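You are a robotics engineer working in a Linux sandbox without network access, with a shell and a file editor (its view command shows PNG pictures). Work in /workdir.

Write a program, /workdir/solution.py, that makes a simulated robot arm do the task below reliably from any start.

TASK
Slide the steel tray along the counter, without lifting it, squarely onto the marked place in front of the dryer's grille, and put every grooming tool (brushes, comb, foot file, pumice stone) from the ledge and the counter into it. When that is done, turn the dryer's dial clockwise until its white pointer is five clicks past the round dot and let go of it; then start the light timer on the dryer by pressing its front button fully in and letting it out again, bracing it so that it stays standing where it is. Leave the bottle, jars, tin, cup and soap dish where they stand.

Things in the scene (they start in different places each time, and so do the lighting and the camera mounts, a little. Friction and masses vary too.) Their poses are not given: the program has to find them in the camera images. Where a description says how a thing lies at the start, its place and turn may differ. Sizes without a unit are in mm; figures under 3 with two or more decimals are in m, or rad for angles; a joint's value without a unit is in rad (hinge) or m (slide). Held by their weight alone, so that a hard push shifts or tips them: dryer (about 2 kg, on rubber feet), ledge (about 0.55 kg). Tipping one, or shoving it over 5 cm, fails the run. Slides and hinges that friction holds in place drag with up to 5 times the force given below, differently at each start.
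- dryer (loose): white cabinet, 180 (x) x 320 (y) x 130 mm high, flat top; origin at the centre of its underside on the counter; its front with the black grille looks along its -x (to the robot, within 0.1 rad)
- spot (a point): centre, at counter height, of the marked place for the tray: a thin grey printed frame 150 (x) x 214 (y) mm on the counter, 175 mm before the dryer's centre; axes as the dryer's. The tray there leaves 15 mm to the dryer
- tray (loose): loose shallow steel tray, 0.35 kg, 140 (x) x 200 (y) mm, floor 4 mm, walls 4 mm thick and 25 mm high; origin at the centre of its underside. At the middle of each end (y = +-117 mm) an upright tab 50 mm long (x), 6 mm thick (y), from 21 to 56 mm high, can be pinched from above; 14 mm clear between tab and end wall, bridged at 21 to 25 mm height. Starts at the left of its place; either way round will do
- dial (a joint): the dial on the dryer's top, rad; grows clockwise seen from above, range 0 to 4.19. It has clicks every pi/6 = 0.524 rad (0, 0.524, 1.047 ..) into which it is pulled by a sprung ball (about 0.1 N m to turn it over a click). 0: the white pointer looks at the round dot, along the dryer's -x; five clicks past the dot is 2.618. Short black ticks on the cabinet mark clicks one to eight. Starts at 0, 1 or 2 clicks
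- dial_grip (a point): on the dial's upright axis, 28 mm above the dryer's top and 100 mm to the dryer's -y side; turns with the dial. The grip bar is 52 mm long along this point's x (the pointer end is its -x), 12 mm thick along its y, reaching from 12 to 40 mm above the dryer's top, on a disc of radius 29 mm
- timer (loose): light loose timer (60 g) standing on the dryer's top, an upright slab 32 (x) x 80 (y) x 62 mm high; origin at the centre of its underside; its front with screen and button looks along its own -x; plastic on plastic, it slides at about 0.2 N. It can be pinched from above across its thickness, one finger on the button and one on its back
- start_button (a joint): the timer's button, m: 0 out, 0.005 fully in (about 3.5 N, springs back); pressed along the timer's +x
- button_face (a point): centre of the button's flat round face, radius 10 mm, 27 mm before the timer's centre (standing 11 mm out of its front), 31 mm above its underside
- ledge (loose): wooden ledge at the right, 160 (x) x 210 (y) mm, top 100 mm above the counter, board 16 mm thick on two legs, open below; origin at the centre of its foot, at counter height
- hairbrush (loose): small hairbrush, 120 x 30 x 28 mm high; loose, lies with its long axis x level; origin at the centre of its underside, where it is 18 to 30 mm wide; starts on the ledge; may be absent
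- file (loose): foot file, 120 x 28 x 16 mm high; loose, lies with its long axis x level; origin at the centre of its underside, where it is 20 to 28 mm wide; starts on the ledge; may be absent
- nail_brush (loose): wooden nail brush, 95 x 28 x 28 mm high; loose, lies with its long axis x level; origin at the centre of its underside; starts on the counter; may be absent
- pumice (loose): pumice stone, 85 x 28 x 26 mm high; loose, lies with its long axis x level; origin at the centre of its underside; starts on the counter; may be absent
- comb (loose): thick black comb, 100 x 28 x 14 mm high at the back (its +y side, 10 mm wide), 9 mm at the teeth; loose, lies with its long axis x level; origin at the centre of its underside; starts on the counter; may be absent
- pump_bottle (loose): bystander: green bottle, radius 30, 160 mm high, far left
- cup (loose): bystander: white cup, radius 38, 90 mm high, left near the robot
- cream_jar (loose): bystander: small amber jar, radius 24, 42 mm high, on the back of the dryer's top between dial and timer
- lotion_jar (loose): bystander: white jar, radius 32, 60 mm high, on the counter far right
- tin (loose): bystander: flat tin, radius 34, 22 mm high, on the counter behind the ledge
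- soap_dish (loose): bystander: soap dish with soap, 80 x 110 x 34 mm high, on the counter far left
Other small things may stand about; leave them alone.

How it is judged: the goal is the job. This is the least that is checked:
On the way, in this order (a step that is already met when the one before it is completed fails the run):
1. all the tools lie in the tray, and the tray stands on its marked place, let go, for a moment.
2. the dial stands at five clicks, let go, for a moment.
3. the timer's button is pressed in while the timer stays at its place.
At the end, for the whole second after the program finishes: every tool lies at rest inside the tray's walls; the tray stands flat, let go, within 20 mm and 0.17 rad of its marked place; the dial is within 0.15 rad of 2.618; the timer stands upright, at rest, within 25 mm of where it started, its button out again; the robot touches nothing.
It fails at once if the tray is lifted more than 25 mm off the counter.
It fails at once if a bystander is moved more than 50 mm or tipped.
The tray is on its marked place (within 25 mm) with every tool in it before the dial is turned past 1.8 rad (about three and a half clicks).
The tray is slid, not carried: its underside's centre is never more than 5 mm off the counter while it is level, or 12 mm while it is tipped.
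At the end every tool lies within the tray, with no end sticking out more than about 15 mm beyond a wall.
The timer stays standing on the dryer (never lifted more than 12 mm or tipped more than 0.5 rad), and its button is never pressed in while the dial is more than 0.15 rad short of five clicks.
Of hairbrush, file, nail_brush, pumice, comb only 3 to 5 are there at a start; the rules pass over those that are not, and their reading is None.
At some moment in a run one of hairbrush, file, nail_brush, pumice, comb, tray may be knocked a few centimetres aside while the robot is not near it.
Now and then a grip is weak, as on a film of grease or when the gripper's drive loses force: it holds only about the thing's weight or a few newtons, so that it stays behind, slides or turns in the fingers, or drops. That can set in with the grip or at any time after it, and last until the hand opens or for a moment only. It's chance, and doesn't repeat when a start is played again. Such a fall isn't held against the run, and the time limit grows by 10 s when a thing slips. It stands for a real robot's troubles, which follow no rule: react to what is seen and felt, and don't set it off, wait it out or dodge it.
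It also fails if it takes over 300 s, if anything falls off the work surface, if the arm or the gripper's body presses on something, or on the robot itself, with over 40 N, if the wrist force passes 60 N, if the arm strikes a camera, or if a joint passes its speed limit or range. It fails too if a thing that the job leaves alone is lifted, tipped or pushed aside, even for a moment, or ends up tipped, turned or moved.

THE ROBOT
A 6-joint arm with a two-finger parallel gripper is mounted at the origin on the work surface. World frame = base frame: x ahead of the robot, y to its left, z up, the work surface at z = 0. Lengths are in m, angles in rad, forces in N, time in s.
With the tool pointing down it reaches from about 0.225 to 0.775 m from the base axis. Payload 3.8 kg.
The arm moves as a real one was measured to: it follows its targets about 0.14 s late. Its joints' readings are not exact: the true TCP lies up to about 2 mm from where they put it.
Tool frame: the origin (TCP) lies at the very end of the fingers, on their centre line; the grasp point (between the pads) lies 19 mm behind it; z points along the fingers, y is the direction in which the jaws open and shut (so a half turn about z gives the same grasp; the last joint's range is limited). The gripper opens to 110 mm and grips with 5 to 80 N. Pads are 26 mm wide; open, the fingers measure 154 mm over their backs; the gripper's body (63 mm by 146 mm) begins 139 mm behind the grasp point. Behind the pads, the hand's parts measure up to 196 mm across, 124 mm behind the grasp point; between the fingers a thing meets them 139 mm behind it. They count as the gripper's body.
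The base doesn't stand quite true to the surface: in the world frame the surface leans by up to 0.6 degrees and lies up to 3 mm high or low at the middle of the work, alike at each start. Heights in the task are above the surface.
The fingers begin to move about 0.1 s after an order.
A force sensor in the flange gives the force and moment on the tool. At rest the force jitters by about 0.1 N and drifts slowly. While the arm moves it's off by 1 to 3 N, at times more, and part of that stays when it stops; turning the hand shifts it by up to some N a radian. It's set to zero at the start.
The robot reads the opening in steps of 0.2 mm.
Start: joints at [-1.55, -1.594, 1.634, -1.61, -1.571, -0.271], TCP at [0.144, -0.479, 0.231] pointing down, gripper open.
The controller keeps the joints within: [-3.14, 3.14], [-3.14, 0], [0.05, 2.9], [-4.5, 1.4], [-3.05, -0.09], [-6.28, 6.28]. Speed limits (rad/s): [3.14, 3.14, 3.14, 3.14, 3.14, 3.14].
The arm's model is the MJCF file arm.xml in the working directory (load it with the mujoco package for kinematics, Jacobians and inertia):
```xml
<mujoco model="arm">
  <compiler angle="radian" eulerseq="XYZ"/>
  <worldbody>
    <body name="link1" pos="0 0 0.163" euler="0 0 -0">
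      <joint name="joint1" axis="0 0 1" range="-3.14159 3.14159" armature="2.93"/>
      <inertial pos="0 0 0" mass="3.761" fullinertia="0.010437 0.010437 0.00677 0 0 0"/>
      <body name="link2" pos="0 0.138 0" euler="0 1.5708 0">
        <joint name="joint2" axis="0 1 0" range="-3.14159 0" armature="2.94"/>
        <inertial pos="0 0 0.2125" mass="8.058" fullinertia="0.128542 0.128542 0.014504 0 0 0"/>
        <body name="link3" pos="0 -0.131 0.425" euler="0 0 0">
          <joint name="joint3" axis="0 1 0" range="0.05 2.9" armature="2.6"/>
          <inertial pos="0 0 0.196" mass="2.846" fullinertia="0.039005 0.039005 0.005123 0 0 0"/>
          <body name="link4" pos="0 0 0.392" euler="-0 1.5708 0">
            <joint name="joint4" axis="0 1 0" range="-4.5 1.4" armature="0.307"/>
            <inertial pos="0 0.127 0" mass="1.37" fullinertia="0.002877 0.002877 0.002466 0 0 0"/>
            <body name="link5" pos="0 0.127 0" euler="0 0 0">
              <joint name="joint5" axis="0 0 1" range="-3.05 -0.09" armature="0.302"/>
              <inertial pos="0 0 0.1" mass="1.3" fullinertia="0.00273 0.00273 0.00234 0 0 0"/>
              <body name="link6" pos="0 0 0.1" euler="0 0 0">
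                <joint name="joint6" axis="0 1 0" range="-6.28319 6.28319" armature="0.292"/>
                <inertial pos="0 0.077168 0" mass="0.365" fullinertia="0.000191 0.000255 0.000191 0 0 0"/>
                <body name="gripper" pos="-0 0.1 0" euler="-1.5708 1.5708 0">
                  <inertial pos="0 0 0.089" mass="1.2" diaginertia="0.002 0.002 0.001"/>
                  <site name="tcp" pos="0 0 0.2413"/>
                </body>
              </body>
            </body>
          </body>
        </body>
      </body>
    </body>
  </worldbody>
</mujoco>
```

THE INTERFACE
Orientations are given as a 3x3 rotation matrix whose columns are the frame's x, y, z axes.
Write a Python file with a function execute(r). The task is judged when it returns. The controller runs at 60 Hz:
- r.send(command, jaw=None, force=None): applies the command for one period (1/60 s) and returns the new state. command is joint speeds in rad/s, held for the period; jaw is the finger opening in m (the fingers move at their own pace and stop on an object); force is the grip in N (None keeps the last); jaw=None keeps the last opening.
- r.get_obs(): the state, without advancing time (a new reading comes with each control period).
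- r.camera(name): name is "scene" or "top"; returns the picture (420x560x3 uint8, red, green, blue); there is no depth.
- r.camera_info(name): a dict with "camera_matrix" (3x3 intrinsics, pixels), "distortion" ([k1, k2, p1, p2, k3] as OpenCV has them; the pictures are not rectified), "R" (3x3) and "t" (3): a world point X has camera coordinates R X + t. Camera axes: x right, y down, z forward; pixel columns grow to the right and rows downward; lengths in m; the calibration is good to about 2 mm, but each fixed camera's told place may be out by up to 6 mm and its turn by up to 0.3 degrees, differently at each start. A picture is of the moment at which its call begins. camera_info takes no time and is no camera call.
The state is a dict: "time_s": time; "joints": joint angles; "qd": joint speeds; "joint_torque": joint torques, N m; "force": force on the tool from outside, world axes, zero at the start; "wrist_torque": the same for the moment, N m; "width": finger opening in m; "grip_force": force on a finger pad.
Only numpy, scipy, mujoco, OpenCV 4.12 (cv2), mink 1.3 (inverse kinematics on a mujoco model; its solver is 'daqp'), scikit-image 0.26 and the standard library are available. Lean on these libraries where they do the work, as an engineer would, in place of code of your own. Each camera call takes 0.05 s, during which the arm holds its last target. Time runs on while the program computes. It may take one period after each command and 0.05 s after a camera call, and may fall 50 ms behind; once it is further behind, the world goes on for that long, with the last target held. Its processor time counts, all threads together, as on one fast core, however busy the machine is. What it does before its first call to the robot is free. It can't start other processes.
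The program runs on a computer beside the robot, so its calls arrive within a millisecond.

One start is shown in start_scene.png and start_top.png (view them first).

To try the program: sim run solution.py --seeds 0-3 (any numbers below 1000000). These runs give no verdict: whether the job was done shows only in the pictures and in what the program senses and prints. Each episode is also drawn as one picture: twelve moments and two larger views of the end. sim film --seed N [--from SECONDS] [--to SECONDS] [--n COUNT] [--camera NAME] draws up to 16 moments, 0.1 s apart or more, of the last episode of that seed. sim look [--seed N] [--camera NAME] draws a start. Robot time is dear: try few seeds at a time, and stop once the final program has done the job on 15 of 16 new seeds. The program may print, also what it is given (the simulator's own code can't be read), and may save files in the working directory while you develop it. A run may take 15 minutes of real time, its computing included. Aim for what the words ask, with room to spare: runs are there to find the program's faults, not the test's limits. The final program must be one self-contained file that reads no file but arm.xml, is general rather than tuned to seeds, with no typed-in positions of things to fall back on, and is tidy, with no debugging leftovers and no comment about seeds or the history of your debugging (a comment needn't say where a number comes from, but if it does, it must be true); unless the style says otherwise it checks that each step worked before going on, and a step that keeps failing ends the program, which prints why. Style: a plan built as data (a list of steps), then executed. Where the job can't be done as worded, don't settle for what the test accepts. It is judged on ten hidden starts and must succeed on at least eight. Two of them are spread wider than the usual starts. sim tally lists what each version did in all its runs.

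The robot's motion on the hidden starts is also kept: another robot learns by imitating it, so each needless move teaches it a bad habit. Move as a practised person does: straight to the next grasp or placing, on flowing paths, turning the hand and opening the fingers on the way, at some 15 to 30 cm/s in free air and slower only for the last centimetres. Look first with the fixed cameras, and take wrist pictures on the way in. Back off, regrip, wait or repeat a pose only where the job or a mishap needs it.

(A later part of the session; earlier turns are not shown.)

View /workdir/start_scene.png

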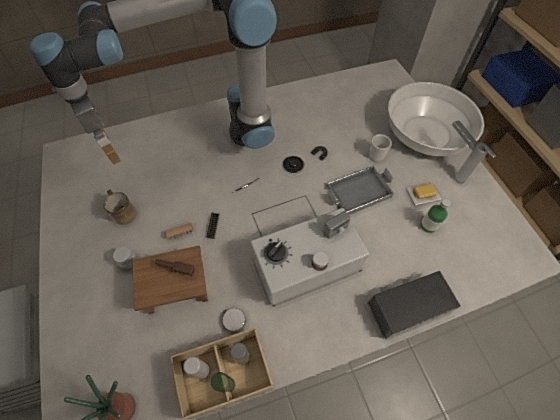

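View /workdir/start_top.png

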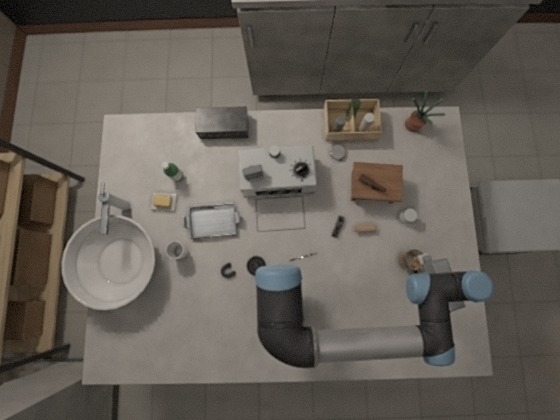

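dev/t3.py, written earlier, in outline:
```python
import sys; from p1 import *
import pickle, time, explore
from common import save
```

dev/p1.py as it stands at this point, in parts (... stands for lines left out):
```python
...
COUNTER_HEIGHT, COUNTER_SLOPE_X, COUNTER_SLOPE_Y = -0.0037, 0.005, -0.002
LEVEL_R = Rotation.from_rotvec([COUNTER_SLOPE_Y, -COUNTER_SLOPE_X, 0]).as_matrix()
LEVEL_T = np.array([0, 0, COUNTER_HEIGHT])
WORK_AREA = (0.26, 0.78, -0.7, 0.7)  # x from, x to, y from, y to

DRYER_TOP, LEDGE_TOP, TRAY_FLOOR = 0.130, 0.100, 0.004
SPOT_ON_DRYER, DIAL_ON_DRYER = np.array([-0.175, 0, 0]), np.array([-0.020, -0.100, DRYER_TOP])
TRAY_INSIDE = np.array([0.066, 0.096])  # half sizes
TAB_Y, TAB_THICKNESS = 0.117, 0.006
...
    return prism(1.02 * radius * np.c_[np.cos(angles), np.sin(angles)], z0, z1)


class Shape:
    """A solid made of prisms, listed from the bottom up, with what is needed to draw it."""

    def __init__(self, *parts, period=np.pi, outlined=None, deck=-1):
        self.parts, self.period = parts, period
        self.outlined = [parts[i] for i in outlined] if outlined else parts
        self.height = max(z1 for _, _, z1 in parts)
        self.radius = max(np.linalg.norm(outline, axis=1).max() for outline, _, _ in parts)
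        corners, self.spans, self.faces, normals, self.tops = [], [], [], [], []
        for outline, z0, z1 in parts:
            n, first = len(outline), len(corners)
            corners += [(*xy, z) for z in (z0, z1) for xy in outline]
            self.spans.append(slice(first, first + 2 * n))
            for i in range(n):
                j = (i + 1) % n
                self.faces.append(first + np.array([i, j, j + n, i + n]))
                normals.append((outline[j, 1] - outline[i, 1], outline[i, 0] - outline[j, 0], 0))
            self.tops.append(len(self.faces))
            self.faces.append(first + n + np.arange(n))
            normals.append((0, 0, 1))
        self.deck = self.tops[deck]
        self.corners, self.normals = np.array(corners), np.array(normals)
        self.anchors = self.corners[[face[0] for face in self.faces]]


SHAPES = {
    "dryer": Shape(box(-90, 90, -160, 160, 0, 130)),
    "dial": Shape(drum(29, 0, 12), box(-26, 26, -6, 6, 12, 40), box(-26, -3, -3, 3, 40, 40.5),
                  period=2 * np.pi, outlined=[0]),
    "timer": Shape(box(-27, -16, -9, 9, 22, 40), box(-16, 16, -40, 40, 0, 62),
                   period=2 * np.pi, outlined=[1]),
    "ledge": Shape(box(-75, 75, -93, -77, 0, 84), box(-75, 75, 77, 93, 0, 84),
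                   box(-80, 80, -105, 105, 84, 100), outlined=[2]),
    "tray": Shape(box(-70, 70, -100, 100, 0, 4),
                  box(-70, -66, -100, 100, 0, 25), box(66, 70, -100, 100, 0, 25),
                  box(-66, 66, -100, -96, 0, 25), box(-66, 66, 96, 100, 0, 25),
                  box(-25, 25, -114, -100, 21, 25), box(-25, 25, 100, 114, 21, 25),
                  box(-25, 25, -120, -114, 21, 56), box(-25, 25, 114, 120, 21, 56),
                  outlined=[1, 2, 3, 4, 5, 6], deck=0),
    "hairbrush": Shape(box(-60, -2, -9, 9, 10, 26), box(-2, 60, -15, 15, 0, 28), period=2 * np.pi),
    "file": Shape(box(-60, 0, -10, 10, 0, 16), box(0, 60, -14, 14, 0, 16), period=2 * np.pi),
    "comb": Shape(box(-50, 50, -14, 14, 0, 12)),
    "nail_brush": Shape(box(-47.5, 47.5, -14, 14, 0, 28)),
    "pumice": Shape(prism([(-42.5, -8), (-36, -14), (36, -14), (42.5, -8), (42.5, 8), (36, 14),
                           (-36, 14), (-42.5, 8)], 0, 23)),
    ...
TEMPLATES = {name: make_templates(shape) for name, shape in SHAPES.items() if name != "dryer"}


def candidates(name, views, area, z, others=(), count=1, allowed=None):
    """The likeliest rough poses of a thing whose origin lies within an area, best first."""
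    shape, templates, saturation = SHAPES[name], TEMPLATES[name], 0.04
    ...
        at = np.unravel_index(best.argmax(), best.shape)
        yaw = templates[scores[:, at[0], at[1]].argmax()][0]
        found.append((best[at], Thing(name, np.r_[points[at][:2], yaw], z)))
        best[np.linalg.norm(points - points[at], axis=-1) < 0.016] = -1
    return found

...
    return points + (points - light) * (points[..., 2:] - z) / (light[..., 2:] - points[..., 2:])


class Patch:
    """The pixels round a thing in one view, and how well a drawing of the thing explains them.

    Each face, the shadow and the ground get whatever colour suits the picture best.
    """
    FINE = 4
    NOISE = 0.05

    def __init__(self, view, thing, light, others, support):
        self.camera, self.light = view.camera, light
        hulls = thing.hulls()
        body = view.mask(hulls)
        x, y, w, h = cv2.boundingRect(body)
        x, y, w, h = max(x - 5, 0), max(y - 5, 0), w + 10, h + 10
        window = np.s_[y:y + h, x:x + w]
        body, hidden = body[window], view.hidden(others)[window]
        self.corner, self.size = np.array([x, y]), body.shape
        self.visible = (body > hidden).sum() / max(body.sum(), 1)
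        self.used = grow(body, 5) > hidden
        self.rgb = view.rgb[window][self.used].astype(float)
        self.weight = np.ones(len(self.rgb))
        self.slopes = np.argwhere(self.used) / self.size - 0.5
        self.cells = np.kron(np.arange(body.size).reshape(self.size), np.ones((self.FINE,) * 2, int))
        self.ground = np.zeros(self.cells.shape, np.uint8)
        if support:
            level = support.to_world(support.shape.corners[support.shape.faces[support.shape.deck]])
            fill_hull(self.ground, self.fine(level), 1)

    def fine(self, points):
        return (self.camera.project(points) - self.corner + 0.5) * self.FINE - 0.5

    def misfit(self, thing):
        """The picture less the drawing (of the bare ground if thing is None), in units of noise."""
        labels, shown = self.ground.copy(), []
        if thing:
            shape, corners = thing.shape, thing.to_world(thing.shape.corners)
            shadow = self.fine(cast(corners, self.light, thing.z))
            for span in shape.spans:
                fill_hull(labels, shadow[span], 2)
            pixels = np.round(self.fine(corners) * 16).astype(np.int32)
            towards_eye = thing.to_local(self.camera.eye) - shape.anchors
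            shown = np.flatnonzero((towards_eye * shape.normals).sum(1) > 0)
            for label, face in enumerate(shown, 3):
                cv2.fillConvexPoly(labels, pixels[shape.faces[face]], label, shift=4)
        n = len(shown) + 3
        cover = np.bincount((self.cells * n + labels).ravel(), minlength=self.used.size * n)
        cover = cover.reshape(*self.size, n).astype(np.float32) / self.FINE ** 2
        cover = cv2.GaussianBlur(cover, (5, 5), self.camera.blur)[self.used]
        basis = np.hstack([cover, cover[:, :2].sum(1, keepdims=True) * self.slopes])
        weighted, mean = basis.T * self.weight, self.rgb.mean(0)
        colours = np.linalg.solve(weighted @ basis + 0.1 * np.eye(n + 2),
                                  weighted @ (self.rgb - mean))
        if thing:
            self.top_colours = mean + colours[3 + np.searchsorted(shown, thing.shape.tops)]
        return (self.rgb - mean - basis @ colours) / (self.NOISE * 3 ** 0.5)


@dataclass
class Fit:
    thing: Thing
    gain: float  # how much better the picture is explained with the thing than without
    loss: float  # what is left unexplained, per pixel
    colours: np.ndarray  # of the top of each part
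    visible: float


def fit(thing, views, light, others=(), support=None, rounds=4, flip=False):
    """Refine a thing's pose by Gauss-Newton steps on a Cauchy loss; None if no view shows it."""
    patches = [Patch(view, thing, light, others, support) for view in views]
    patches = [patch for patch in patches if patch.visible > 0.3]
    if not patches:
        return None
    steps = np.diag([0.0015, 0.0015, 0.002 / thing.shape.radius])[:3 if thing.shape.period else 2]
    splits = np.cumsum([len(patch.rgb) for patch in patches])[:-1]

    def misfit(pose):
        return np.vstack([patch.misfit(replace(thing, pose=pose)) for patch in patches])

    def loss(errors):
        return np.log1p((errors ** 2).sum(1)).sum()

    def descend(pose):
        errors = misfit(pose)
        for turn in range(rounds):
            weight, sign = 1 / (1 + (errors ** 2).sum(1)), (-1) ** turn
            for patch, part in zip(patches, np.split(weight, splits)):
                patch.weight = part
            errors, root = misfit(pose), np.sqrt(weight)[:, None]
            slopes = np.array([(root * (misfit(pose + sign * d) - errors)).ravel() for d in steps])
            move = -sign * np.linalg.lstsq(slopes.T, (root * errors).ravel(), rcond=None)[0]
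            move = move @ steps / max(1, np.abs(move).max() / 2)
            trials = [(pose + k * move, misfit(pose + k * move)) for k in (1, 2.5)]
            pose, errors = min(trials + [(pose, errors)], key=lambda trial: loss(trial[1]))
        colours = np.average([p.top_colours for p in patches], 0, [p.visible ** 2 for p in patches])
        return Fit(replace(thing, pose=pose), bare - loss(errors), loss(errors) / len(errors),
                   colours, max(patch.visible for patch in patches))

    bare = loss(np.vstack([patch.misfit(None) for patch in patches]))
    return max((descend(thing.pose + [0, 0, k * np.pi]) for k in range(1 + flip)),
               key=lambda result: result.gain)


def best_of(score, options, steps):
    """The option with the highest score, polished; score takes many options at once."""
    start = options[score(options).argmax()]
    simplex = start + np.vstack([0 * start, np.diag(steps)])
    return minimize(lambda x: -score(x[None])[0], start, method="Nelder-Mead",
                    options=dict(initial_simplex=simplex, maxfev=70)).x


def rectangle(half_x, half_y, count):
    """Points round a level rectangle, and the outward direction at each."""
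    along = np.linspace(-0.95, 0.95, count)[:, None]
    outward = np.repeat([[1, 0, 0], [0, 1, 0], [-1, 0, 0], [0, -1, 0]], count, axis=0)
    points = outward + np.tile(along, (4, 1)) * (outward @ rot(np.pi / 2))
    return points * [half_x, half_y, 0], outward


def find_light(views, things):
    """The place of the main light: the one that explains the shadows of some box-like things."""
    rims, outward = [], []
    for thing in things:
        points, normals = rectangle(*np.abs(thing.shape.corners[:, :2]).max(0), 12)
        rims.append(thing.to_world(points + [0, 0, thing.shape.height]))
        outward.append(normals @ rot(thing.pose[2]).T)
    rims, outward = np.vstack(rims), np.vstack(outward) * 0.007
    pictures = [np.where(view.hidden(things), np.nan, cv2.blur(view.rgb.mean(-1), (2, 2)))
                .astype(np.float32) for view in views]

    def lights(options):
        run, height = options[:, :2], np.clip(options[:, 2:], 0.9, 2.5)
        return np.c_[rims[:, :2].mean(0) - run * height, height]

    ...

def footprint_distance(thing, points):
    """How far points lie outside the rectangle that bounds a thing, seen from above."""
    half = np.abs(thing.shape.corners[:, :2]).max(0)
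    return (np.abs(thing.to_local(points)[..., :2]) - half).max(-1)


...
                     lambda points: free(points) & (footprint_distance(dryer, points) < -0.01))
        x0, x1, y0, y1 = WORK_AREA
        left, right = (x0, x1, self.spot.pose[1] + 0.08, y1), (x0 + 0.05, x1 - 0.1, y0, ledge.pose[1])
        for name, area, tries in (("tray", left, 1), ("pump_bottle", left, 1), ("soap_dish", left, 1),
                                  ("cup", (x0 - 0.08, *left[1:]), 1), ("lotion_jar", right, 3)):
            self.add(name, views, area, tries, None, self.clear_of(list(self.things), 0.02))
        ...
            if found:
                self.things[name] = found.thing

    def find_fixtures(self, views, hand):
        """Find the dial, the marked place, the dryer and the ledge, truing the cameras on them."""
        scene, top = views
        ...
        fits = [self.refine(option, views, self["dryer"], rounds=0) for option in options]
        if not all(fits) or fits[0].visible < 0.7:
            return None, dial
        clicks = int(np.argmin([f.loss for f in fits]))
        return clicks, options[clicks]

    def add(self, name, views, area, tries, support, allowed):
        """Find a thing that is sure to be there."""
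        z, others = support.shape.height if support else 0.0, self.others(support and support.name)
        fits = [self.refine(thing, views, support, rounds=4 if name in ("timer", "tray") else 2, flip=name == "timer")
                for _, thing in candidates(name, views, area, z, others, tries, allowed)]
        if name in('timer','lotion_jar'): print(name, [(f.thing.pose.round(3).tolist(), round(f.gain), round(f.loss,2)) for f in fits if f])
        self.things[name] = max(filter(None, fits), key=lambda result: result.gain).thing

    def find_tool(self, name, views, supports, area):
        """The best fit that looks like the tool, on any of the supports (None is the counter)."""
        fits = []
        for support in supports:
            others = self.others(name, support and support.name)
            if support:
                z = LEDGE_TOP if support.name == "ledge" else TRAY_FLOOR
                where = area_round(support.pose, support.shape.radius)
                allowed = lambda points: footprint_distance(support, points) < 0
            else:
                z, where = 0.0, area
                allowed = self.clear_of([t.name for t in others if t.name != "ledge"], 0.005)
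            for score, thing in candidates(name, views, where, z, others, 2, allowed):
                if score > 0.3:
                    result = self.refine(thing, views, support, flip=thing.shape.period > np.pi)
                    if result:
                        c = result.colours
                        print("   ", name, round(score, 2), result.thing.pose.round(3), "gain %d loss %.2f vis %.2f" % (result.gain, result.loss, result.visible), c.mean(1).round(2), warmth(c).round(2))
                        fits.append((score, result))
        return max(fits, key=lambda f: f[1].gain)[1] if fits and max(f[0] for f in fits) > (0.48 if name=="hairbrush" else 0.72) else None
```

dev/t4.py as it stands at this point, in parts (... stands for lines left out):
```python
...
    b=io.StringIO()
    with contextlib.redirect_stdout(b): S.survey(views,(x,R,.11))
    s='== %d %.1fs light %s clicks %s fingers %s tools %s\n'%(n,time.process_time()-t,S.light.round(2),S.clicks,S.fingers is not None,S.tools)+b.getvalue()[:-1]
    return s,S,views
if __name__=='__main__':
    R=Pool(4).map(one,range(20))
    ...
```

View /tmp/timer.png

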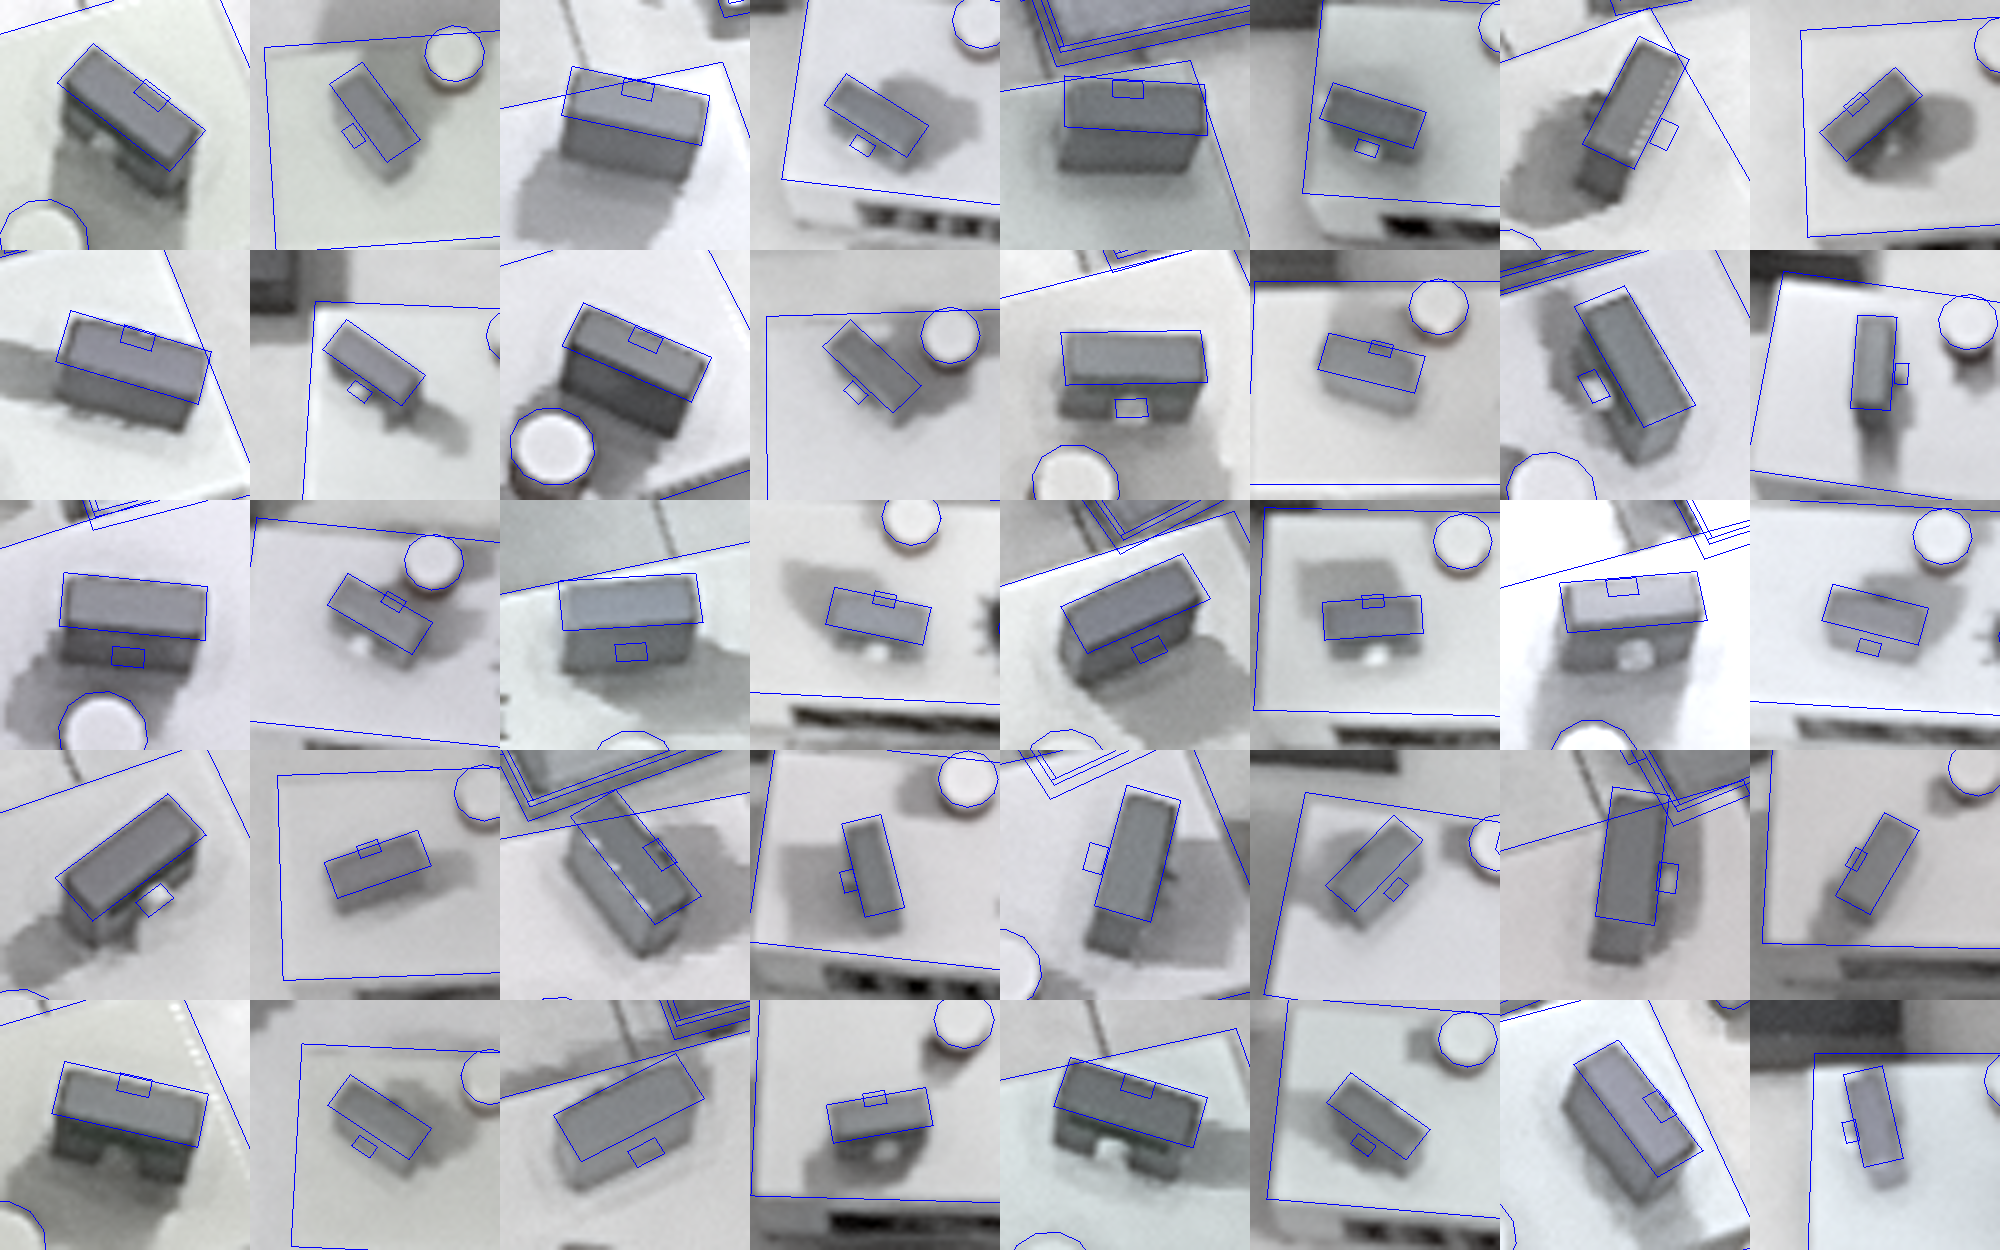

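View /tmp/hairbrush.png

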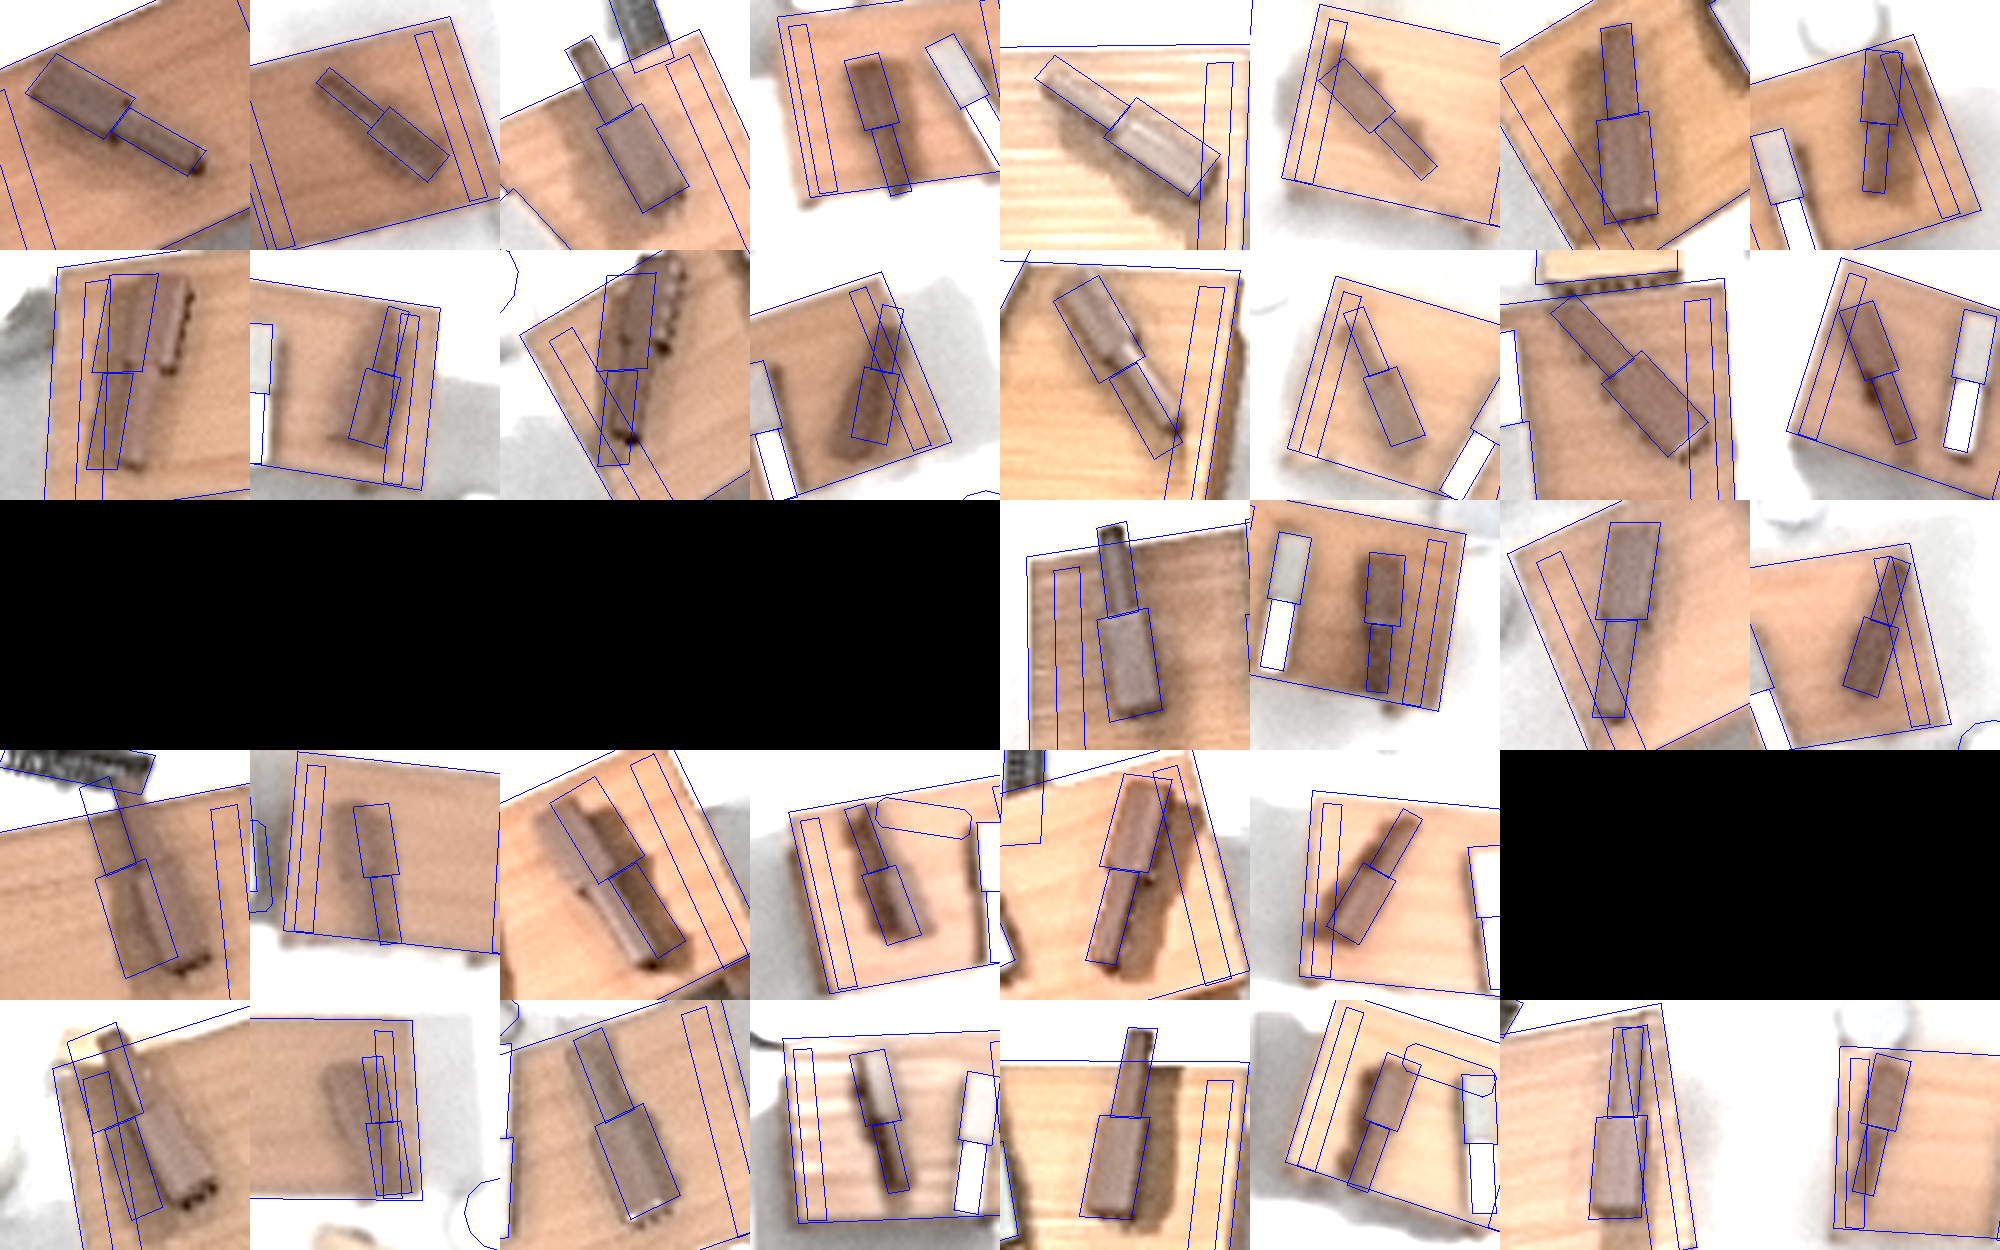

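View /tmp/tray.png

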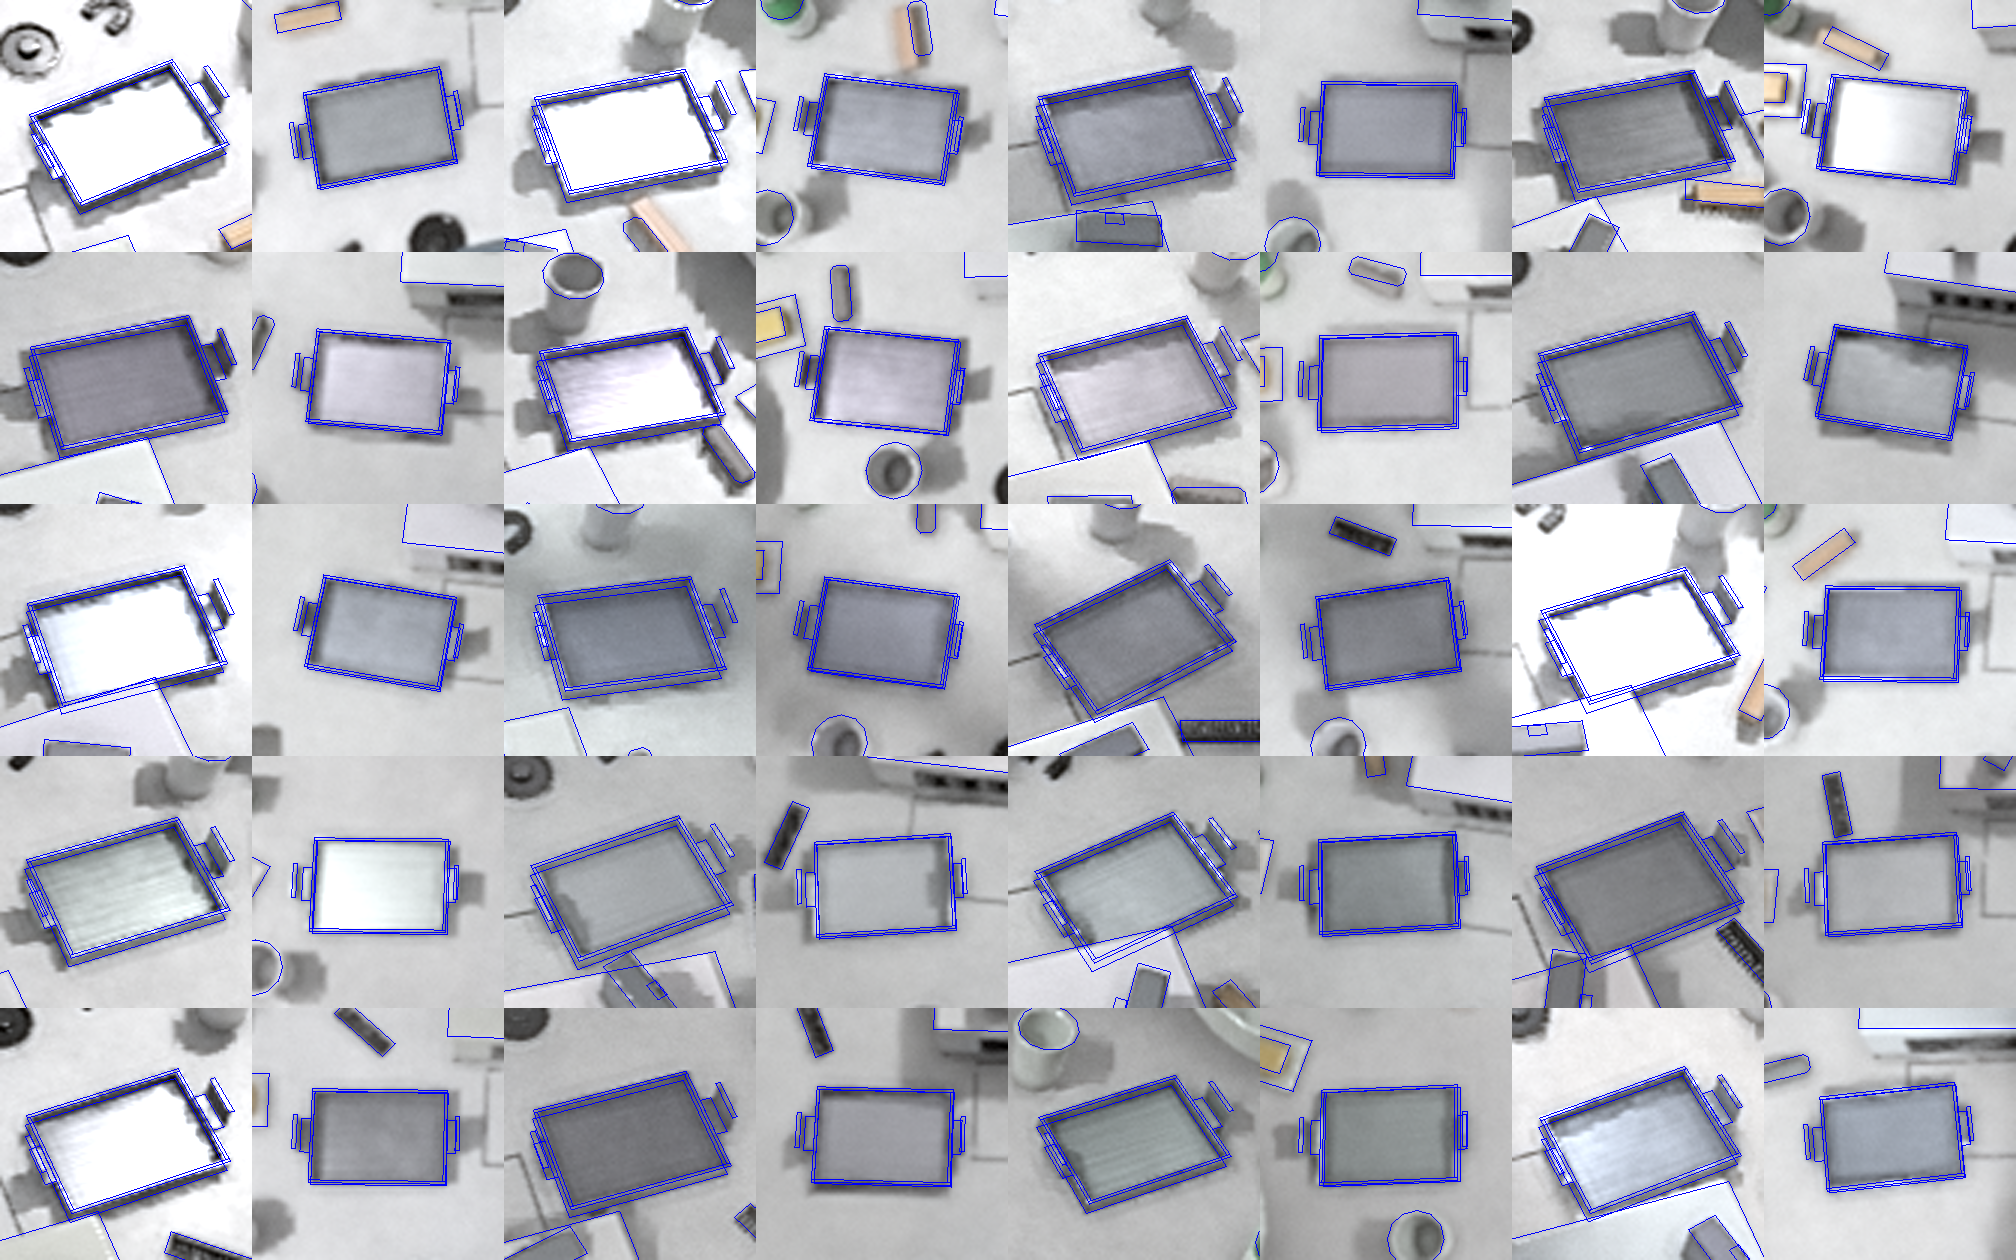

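```bash
cd /workdir; export OPENBLAS_NUM_THREADS=1 OMP_NUM_THREADS=1; python - <<'E'
s=open('dev/p1.py').read()
def cut(s,a,b,new): i=s.index(a); j=s.index(b,i) if b else len(s); return s[:i]+new+s[j:]
s=cut(s,"class Shape:","SHAPES =",'''class Shape:
    """A solid made of prisms, with what is needed to draw it.

    period: the turn after which it looks the same; outlined: the parts whose tops it is searched
    by; deck: the part on which other things stand.
    """

    def __init__(self, *parts, period=np.pi, outlined=None, deck=-1):
        self.parts, self.period = parts, period
        self.outlined = [parts[i] for i in outlined] if outlined else parts
        corners, self.spans, self.faces, normals, self.tops = [], [], [], [], []
        for outline, z0, z1 in parts:
            n, first = len(outline), len(corners)
            corners += [(*xy, z) for z in (z0, z1) for xy in outline]
            self.spans.append(slice(first, first + 2 * n))
            for i in range(n):
                j = (i + 1) % n
                self.faces.append(first + np.array([i, j, j + n, i + n]))
                normals.append((outline[j, 1] - outline[i, 1], outline[i, 0] - outline[j, 0], 0))
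            self.tops.append(len(self.faces))
            self.faces.append(first + n + np.arange(n))
            normals.append((0, 0, 1))
        self.corners, self.normals = np.array(corners), np.array(normals)
        self.anchors = self.corners[[face[0] for face in self.faces]]
        self.part_of = np.searchsorted(self.tops, np.arange(len(self.faces)))
        self.deck = self.corners[self.faces[self.tops[deck]]]
        self.low = np.array([self.corners[span].min(0) for span in self.spans])
        self.high = np.array([self.corners[span].max(0) for span in self.spans])
        self.half, self.height = np.abs(self.corners[:, :2]).max(0), self.corners[:, 2].max()
        self.radius = np.linalg.norm(self.corners[:, :2], axis=1).max()

    def shown(self, eye):
        """The faces turned to an eye, in the order in which to paint them."""
        beyond = self.low[:, None] >= self.high[None] - 1e-6
        covers = (beyond & (eye > self.low)[:, None]) | (
            beyond.transpose(1, 0, 2) & (eye < self.high)[:, None])
        covers = covers.any(-1).astype(int)
        depth = (covers - covers.T).sum(1)
        faces = np.flatnonzero(((eye - self.anchors) * self.normals).sum(1) > 0)
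        return faces[np.argsort(depth[self.part_of[faces]], kind="stable")]


''')
s=s.replace('"tray": Shape(box(-70, 70, -100, 100, 0, 4),','"tray": Shape(box(-66, 66, -96, 96, 0, 4),').replace("box(-60, -2, -9, 9, 10, 26), box(-2, 60, -15, 15, 0, 28)","box(-60, 0, -9, 9, 13, 27), box(0, 60, -15, 15, 0, 28)")
s=s.replace("*np.abs(thing.shape.corners[:, :2]).max(0)","*thing.shape.half").replace("    half = np.abs(thing.shape.corners[:, :2]).max(0)\n","").replace("[..., :2]) - half)","[..., :2]) - thing.shape.half)")
s=cut(s,"class Patch:","def best_of",'''class Patch:
    """The pixels round a thing in one view, and how well a drawing of the thing explains them.

    Each face, the shadow and the ground get the colour that suits the picture best, though sides
    and shadows are drawn towards a darker shade of their tops and of the ground.
    """
    FINE, MARGIN = 4, 6
    COUNTER, SUPPORT, SHADOW, FIRST_FACE = range(4)
    SHADE, SHADE_WEIGHT = 0.75, 2.0
    # From red, green, blue to lightness and two tints, each in units of its usual misfit.
    WHITEN = np.array([[1, 1, 1], [3, 0, -3], [-1, 2, -1]]).T / 3 / 0.05

    def __init__(self, view, thing, light, others, support):
        self.camera, self.light = view.camera, light
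        body = view.mask(thing.hulls())
        region = grow(body, self.MARGIN)
        x, y, w, h = cv2.boundingRect(region)
        window = np.s_[y:y + h, x:x + w]
        body, hidden = body[window], view.hidden(others)[window]
        self.corner, self.size = np.array([x, y]), body.shape
        self.visible = (body > hidden).sum() / max(body.sum(), 1)
        self.used = region[window] > hidden
        self.rgb = view.rgb[window][self.used] @ self.WHITEN
        self.weight = np.ones(len(self.rgb))
        self.slopes = np.argwhere(self.used) / self.size - 0.5
        self.cells = np.kron(np.arange(body.size).reshape(self.size), np.ones((self.FINE,) * 2, int))
        self.ground = np.zeros(self.cells.shape, np.uint8)
        self.level = self.SUPPORT if support else self.COUNTER
        if support:
            fill_hull(self.ground, self.fine(support.to_world(support.shape.deck)), self.SUPPORT)
        for other in others:
            if other.z + other.shape.height > thing.z + 0.005:
                self.shade(self.ground, other, thing.z)

    def fine(self, points):
        return (self.camera.project(points) - self.corner + 0.5) * self.FINE - 0.5

    def shade(self, labels, thing, z):
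        corners = np.maximum(thing.to_world(thing.shape.corners), [-9, -9, z])
        shadow = self.fine(cast(corners, self.light, z))
        for span in thing.shape.spans:
            fill_hull(labels, shadow[span], self.SHADOW)

    def misfit(self, thing):
        """The picture less the drawing (of the bare ground if thing is None)."""
        labels, shown = self.ground.copy(), []
        if thing:
            shape = thing.shape
            self.shade(labels, thing, thing.z)
            pixels = np.round(self.fine(thing.to_world(shape.corners)) * 16).astype(np.int32)
            shown = shape.shown(thing.to_local(self.camera.eye))
            for label, face in enumerate(shown, self.FIRST_FACE):
                cv2.fillConvexPoly(labels, pixels[shape.faces[face]], label, shift=4)
        n = len(shown) + self.FIRST_FACE
        cover = np.bincount((self.cells * n + labels).ravel(), minlength=self.used.size * n)
        cover = cover.reshape(*self.size, n).astype(np.float32) / self.FINE ** 2
        cover = cv2.GaussianBlur(cover, (5, 5), self.camera.blur)[self.used]
        basis = np.hstack([cover, cover[:, :self.FIRST_FACE].sum(1, keepdims=True) * self.slopes])
        ties = np.zeros((n + 2, n + 2))
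        ties[self.SHADOW, [self.SHADOW, self.level]] = 1, -self.SHADE
        if thing:
            label_of = np.zeros(len(shape.faces), int)
            label_of[shown] = np.arange(self.FIRST_FACE, n)
            tops = label_of[shape.tops]
            sides = shown[shape.normals[shown, 2] == 0]
            ties[label_of[sides], label_of[sides]] = 1
            ties[label_of[sides], tops[shape.part_of[sides]]] = -self.SHADE
        ties *= self.SHADE_WEIGHT
        weighted = basis.T * self.weight
        colours = np.linalg.solve(weighted @ basis + ties.T @ ties + 1e-3 * np.eye(n + 2),
                                  weighted @ self.rgb)
        if thing:
            self.top_colours = colours[tops] @ np.linalg.inv(self.WHITEN)
        return np.vstack([self.rgb - basis @ colours, ties @ colours]), len(self.rgb)


@dataclass
class Fit:
    thing: Thing
    gain: float  # how much better the picture is explained with the thing than without
    share: float  # that gain as a share of all there was to explain
    colours: np.ndarray  # of the top of each part
    visible: float


def fit(thing, views, light, others=(), support=None, rounds=4, starts=((0, 0, 0),)):
    """Refine a thing's pose by Gauss-Newton steps on a Cauchy loss; None if no view shows it.

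    starts: shifts and turns, in the thing's own frame; the descent begins at the best two.
    """
    patches = [Patch(view, thing, light, others, support) for view in views]
    patches = [patch for patch in patches if patch.visible > 0.3]
    if not patches:
        return None
    steps = np.diag([0.0015, 0.0015, 0.002 / thing.shape.radius])[:3 if thing.shape.period else 2]

    def judge(pose):
        """The loss, and the misfit of each patch's pixels."""
        misfits = [patch.misfit(None if pose is None else replace(thing, pose=pose)) for patch in patches]
        return (sum(np.log1p((e[:n] ** 2).sum(1)).sum() + 0.3 * (e[n:] ** 2).sum() for e, n in misfits),
                [e[:n] for e, n in misfits])

    def reweigh(misfits):
        for patch, misfit in zip(patches, misfits):
            patch.weight = 1 / (1 + (misfit ** 2).sum(1) / 4)

    def descend(pose, misfits):
        for turn in range(rounds + 1):
            reweigh(misfits)
            loss, misfits = judge(pose)
            if turn == rounds:
                break
            root = np.sqrt(np.concatenate([patch.weight for patch in patches]))[:, None]
            here, sign = root * np.vstack(misfits), (-1) ** turn
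            slopes = np.array([(root * np.vstack(judge(pose + sign * d)[1]) - here).ravel() for d in steps])
            move = -sign * np.linalg.lstsq(slopes.T, here.ravel(), rcond=None)[0]
            move = move @ steps / max(1, np.abs(move).max() / 2)
            trials = [(*judge(pose + k * move), pose + k * move) for k in (1, 2.5)]
            loss, misfits, pose = min(trials + [(loss, misfits, pose)], key=lambda trial: trial[0])
        colours = np.average([p.top_colours for p in patches], 0, [p.visible ** 2 for p in patches])
        return Fit(replace(thing, pose=pose), bare - loss, 1 - loss / bare, colours,
                   max(patch.visible for patch in patches))

    poses = thing.pose + np.array(starts) @ rot(thing.pose[2]).T
    trials = sorted([(*judge(pose), pose) for pose in poses], key=lambda trial: trial[0])
    reweigh(judge(None)[1])
    bare = judge(None)[0]
    return max((descend(pose, misfits) for _, misfits, pose in trials[:2]), key=lambda f: f.gain)


''')
s=s.replace("flip=name == \"timer\"","starts=STARTS.get(name, [(0, 0, 0)])").replace("flip=thing.shape.period > np.pi","starts=STARTS.get(name, [(0, 0, 0)])")
s=s.replace("TOOLS = (","""# Where a fit also starts from, for things whose rough pose can be off or the wrong way round.
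STARTS = {
    "timer": [(0, 0, 0), (0, 0, np.pi)],
    "file": [(0, 0, 0), (0, 0, np.pi)],
    "hairbrush": list(product((-0.005, 0.005), (-0.012, -0.006, 0, 0.006, 0.012),
                              np.add.outer((0, np.pi), (-0.12, 0, 0.12)).ravel())),
    "pumice": list(product((0,), (-0.007, 0, 0.007), (-0.1, 0.1))),
}
TOOLS = (""")
s=s.replace("np.argmin([f.loss for f in fits])","np.argmax([f.share for f in fits])").replace("f.loss","f.share").replace("result.loss","result.share").replace("loss %.2f","share %.2f")
s=cut(s,"        for name, area, tries in (","    def find_fixtures",'''        for name, area in (("tray", left), ("pump_bottle", left), ("soap_dish", left),
                           ("cup", (x0 - 0.08, *left[1:]))):
            self.add(name, views, area, 1, None, self.clear_of(list(self.things), 0.02))
        for name in TOOLS:
            if name == "pumice":
                self.add("lotion_jar", views, right, 3, None, self.clear_of(list(self.things), 0.025))
            support = ledge if name in ("file", "hairbrush") else None
            found = self.find_tool(name, views, [support], WORK_AREA)
            if found:
                self.things[name] = found.thing

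''')
s=s.replace("key=lambda result: result.gain).thing","key=lambda result: result.share).thing").replace("if name in('timer','lotion_jar'): print","if name in('lotion_jar',): print").replace("round(f.share,2)","float(round(f.share,2))")
s=cut(s,"    def find_tool",None,'''    def find_tool(self, name, views, supports, area):
        """The best fit that looks like the tool, on any of the supports (None is the counter)."""
        rough = []
        for support in supports:
            others = self.others(name, support and support.name)
            if support:
                z, where = support.shape.deck[0, 2], area_round(support.pose, support.shape.radius)
                allowed = lambda points: footprint_distance(support, points) < 0
            else:
                z, where = 0.0, area
                free = self.clear_of([t.name for t in others if t.name != "ledge"], 0.005)
                allowed = lambda points: free(points) & (np.linalg.norm(points, axis=-1) < REACH)
            rough += [(score, thing, support) for score, thing
                      in candidates(name, views, where, z, others, 3, allowed, 0.06)]
        rough = sorted(rough, key=lambda option: -option[0])[:3]
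        fits = []
        for score, thing, support in rough:
            if score > 0.4:
                result = self.refine(thing, views, support, starts=STARTS.get(name, [(0, 0, 0)]))
                if result:
                    c = result.colours
                    ok = looks_like(result)
                    print("   ", "OK" if ok else "--", name, round(score, 2), result.thing.pose.round(3), "gain %d share %.2f vis %.2f" % (result.gain, result.share, result.visible), c.mean(1).round(2), warmth(c).round(2))
                    if ok: fits.append(result)
        return max(fits, key=lambda f: f.gain, default=None)


def looks_like(result):
    """Whether a fit explains the picture well, and with the colours of the tool it stands for."""
    light, warm = result.colours.mean(1), warmth(result.colours)
    return result.share > 0.25 and {
        "file": light[0] > 1.2 * light[-1] and warm.max() < 0.08,
        "hairbrush": light.max() < 0.7 and warm.min() > 0.06,
        "comb": light[0] < 0.53 and warm[0] < 0.08,
        "nail_brush": light[0] > 0.5 and warm[0] > 0.06,
        "pumice": 0.45 < light[0] < 0.95 and warm[0] < 0.06,
    }[result.thing.name]
''')
s=s.replace("count=1, allowed=None):","count=1, allowed=None, apart=0.016):").replace("< 0.016] = -1","< apart] = -1").replace("WORK_AREA = (","REACH = 0.77\nWORK_AREA = (")
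s=s.replace("np.array([-0.020, -0.100, DRYER_TOP])","np.array([-0.022, -0.100, DRYER_TOP])")
open('dev/p1.py','w').write(s)
t=open('dev/t4.py').read()
t=t.replace("    return s,S,views","""    S.diff={}
    for nm in ('dial','ledge','timer','tray','cream_jar')+TOOLS:
        if nm in S.things:
            sup=S['dryer'] if S[nm].z>.12 else S['ledge'] if S[nm].z>.05 else None
            f=[S.refine(S[nm],[v],sup) for v in views]
            if all(f): S.diff[nm]=(f[0].thing.pose-f[1].thing.pose)*1000
    return s,S,views""")
t=t.replace("    from t3","""    for nm in ('dial','ledge','timer','tray','cream_jar')+TOOLS:
        D=np.array([S.diff[nm] for _,S,_ in R if nm in S.diff]); print(nm,len(D),D.mean(0).round(1),D.std(0).round(1))
    from t3""")
open('dev/t4.py','w').write(t)
E
python dev/t4.py
```

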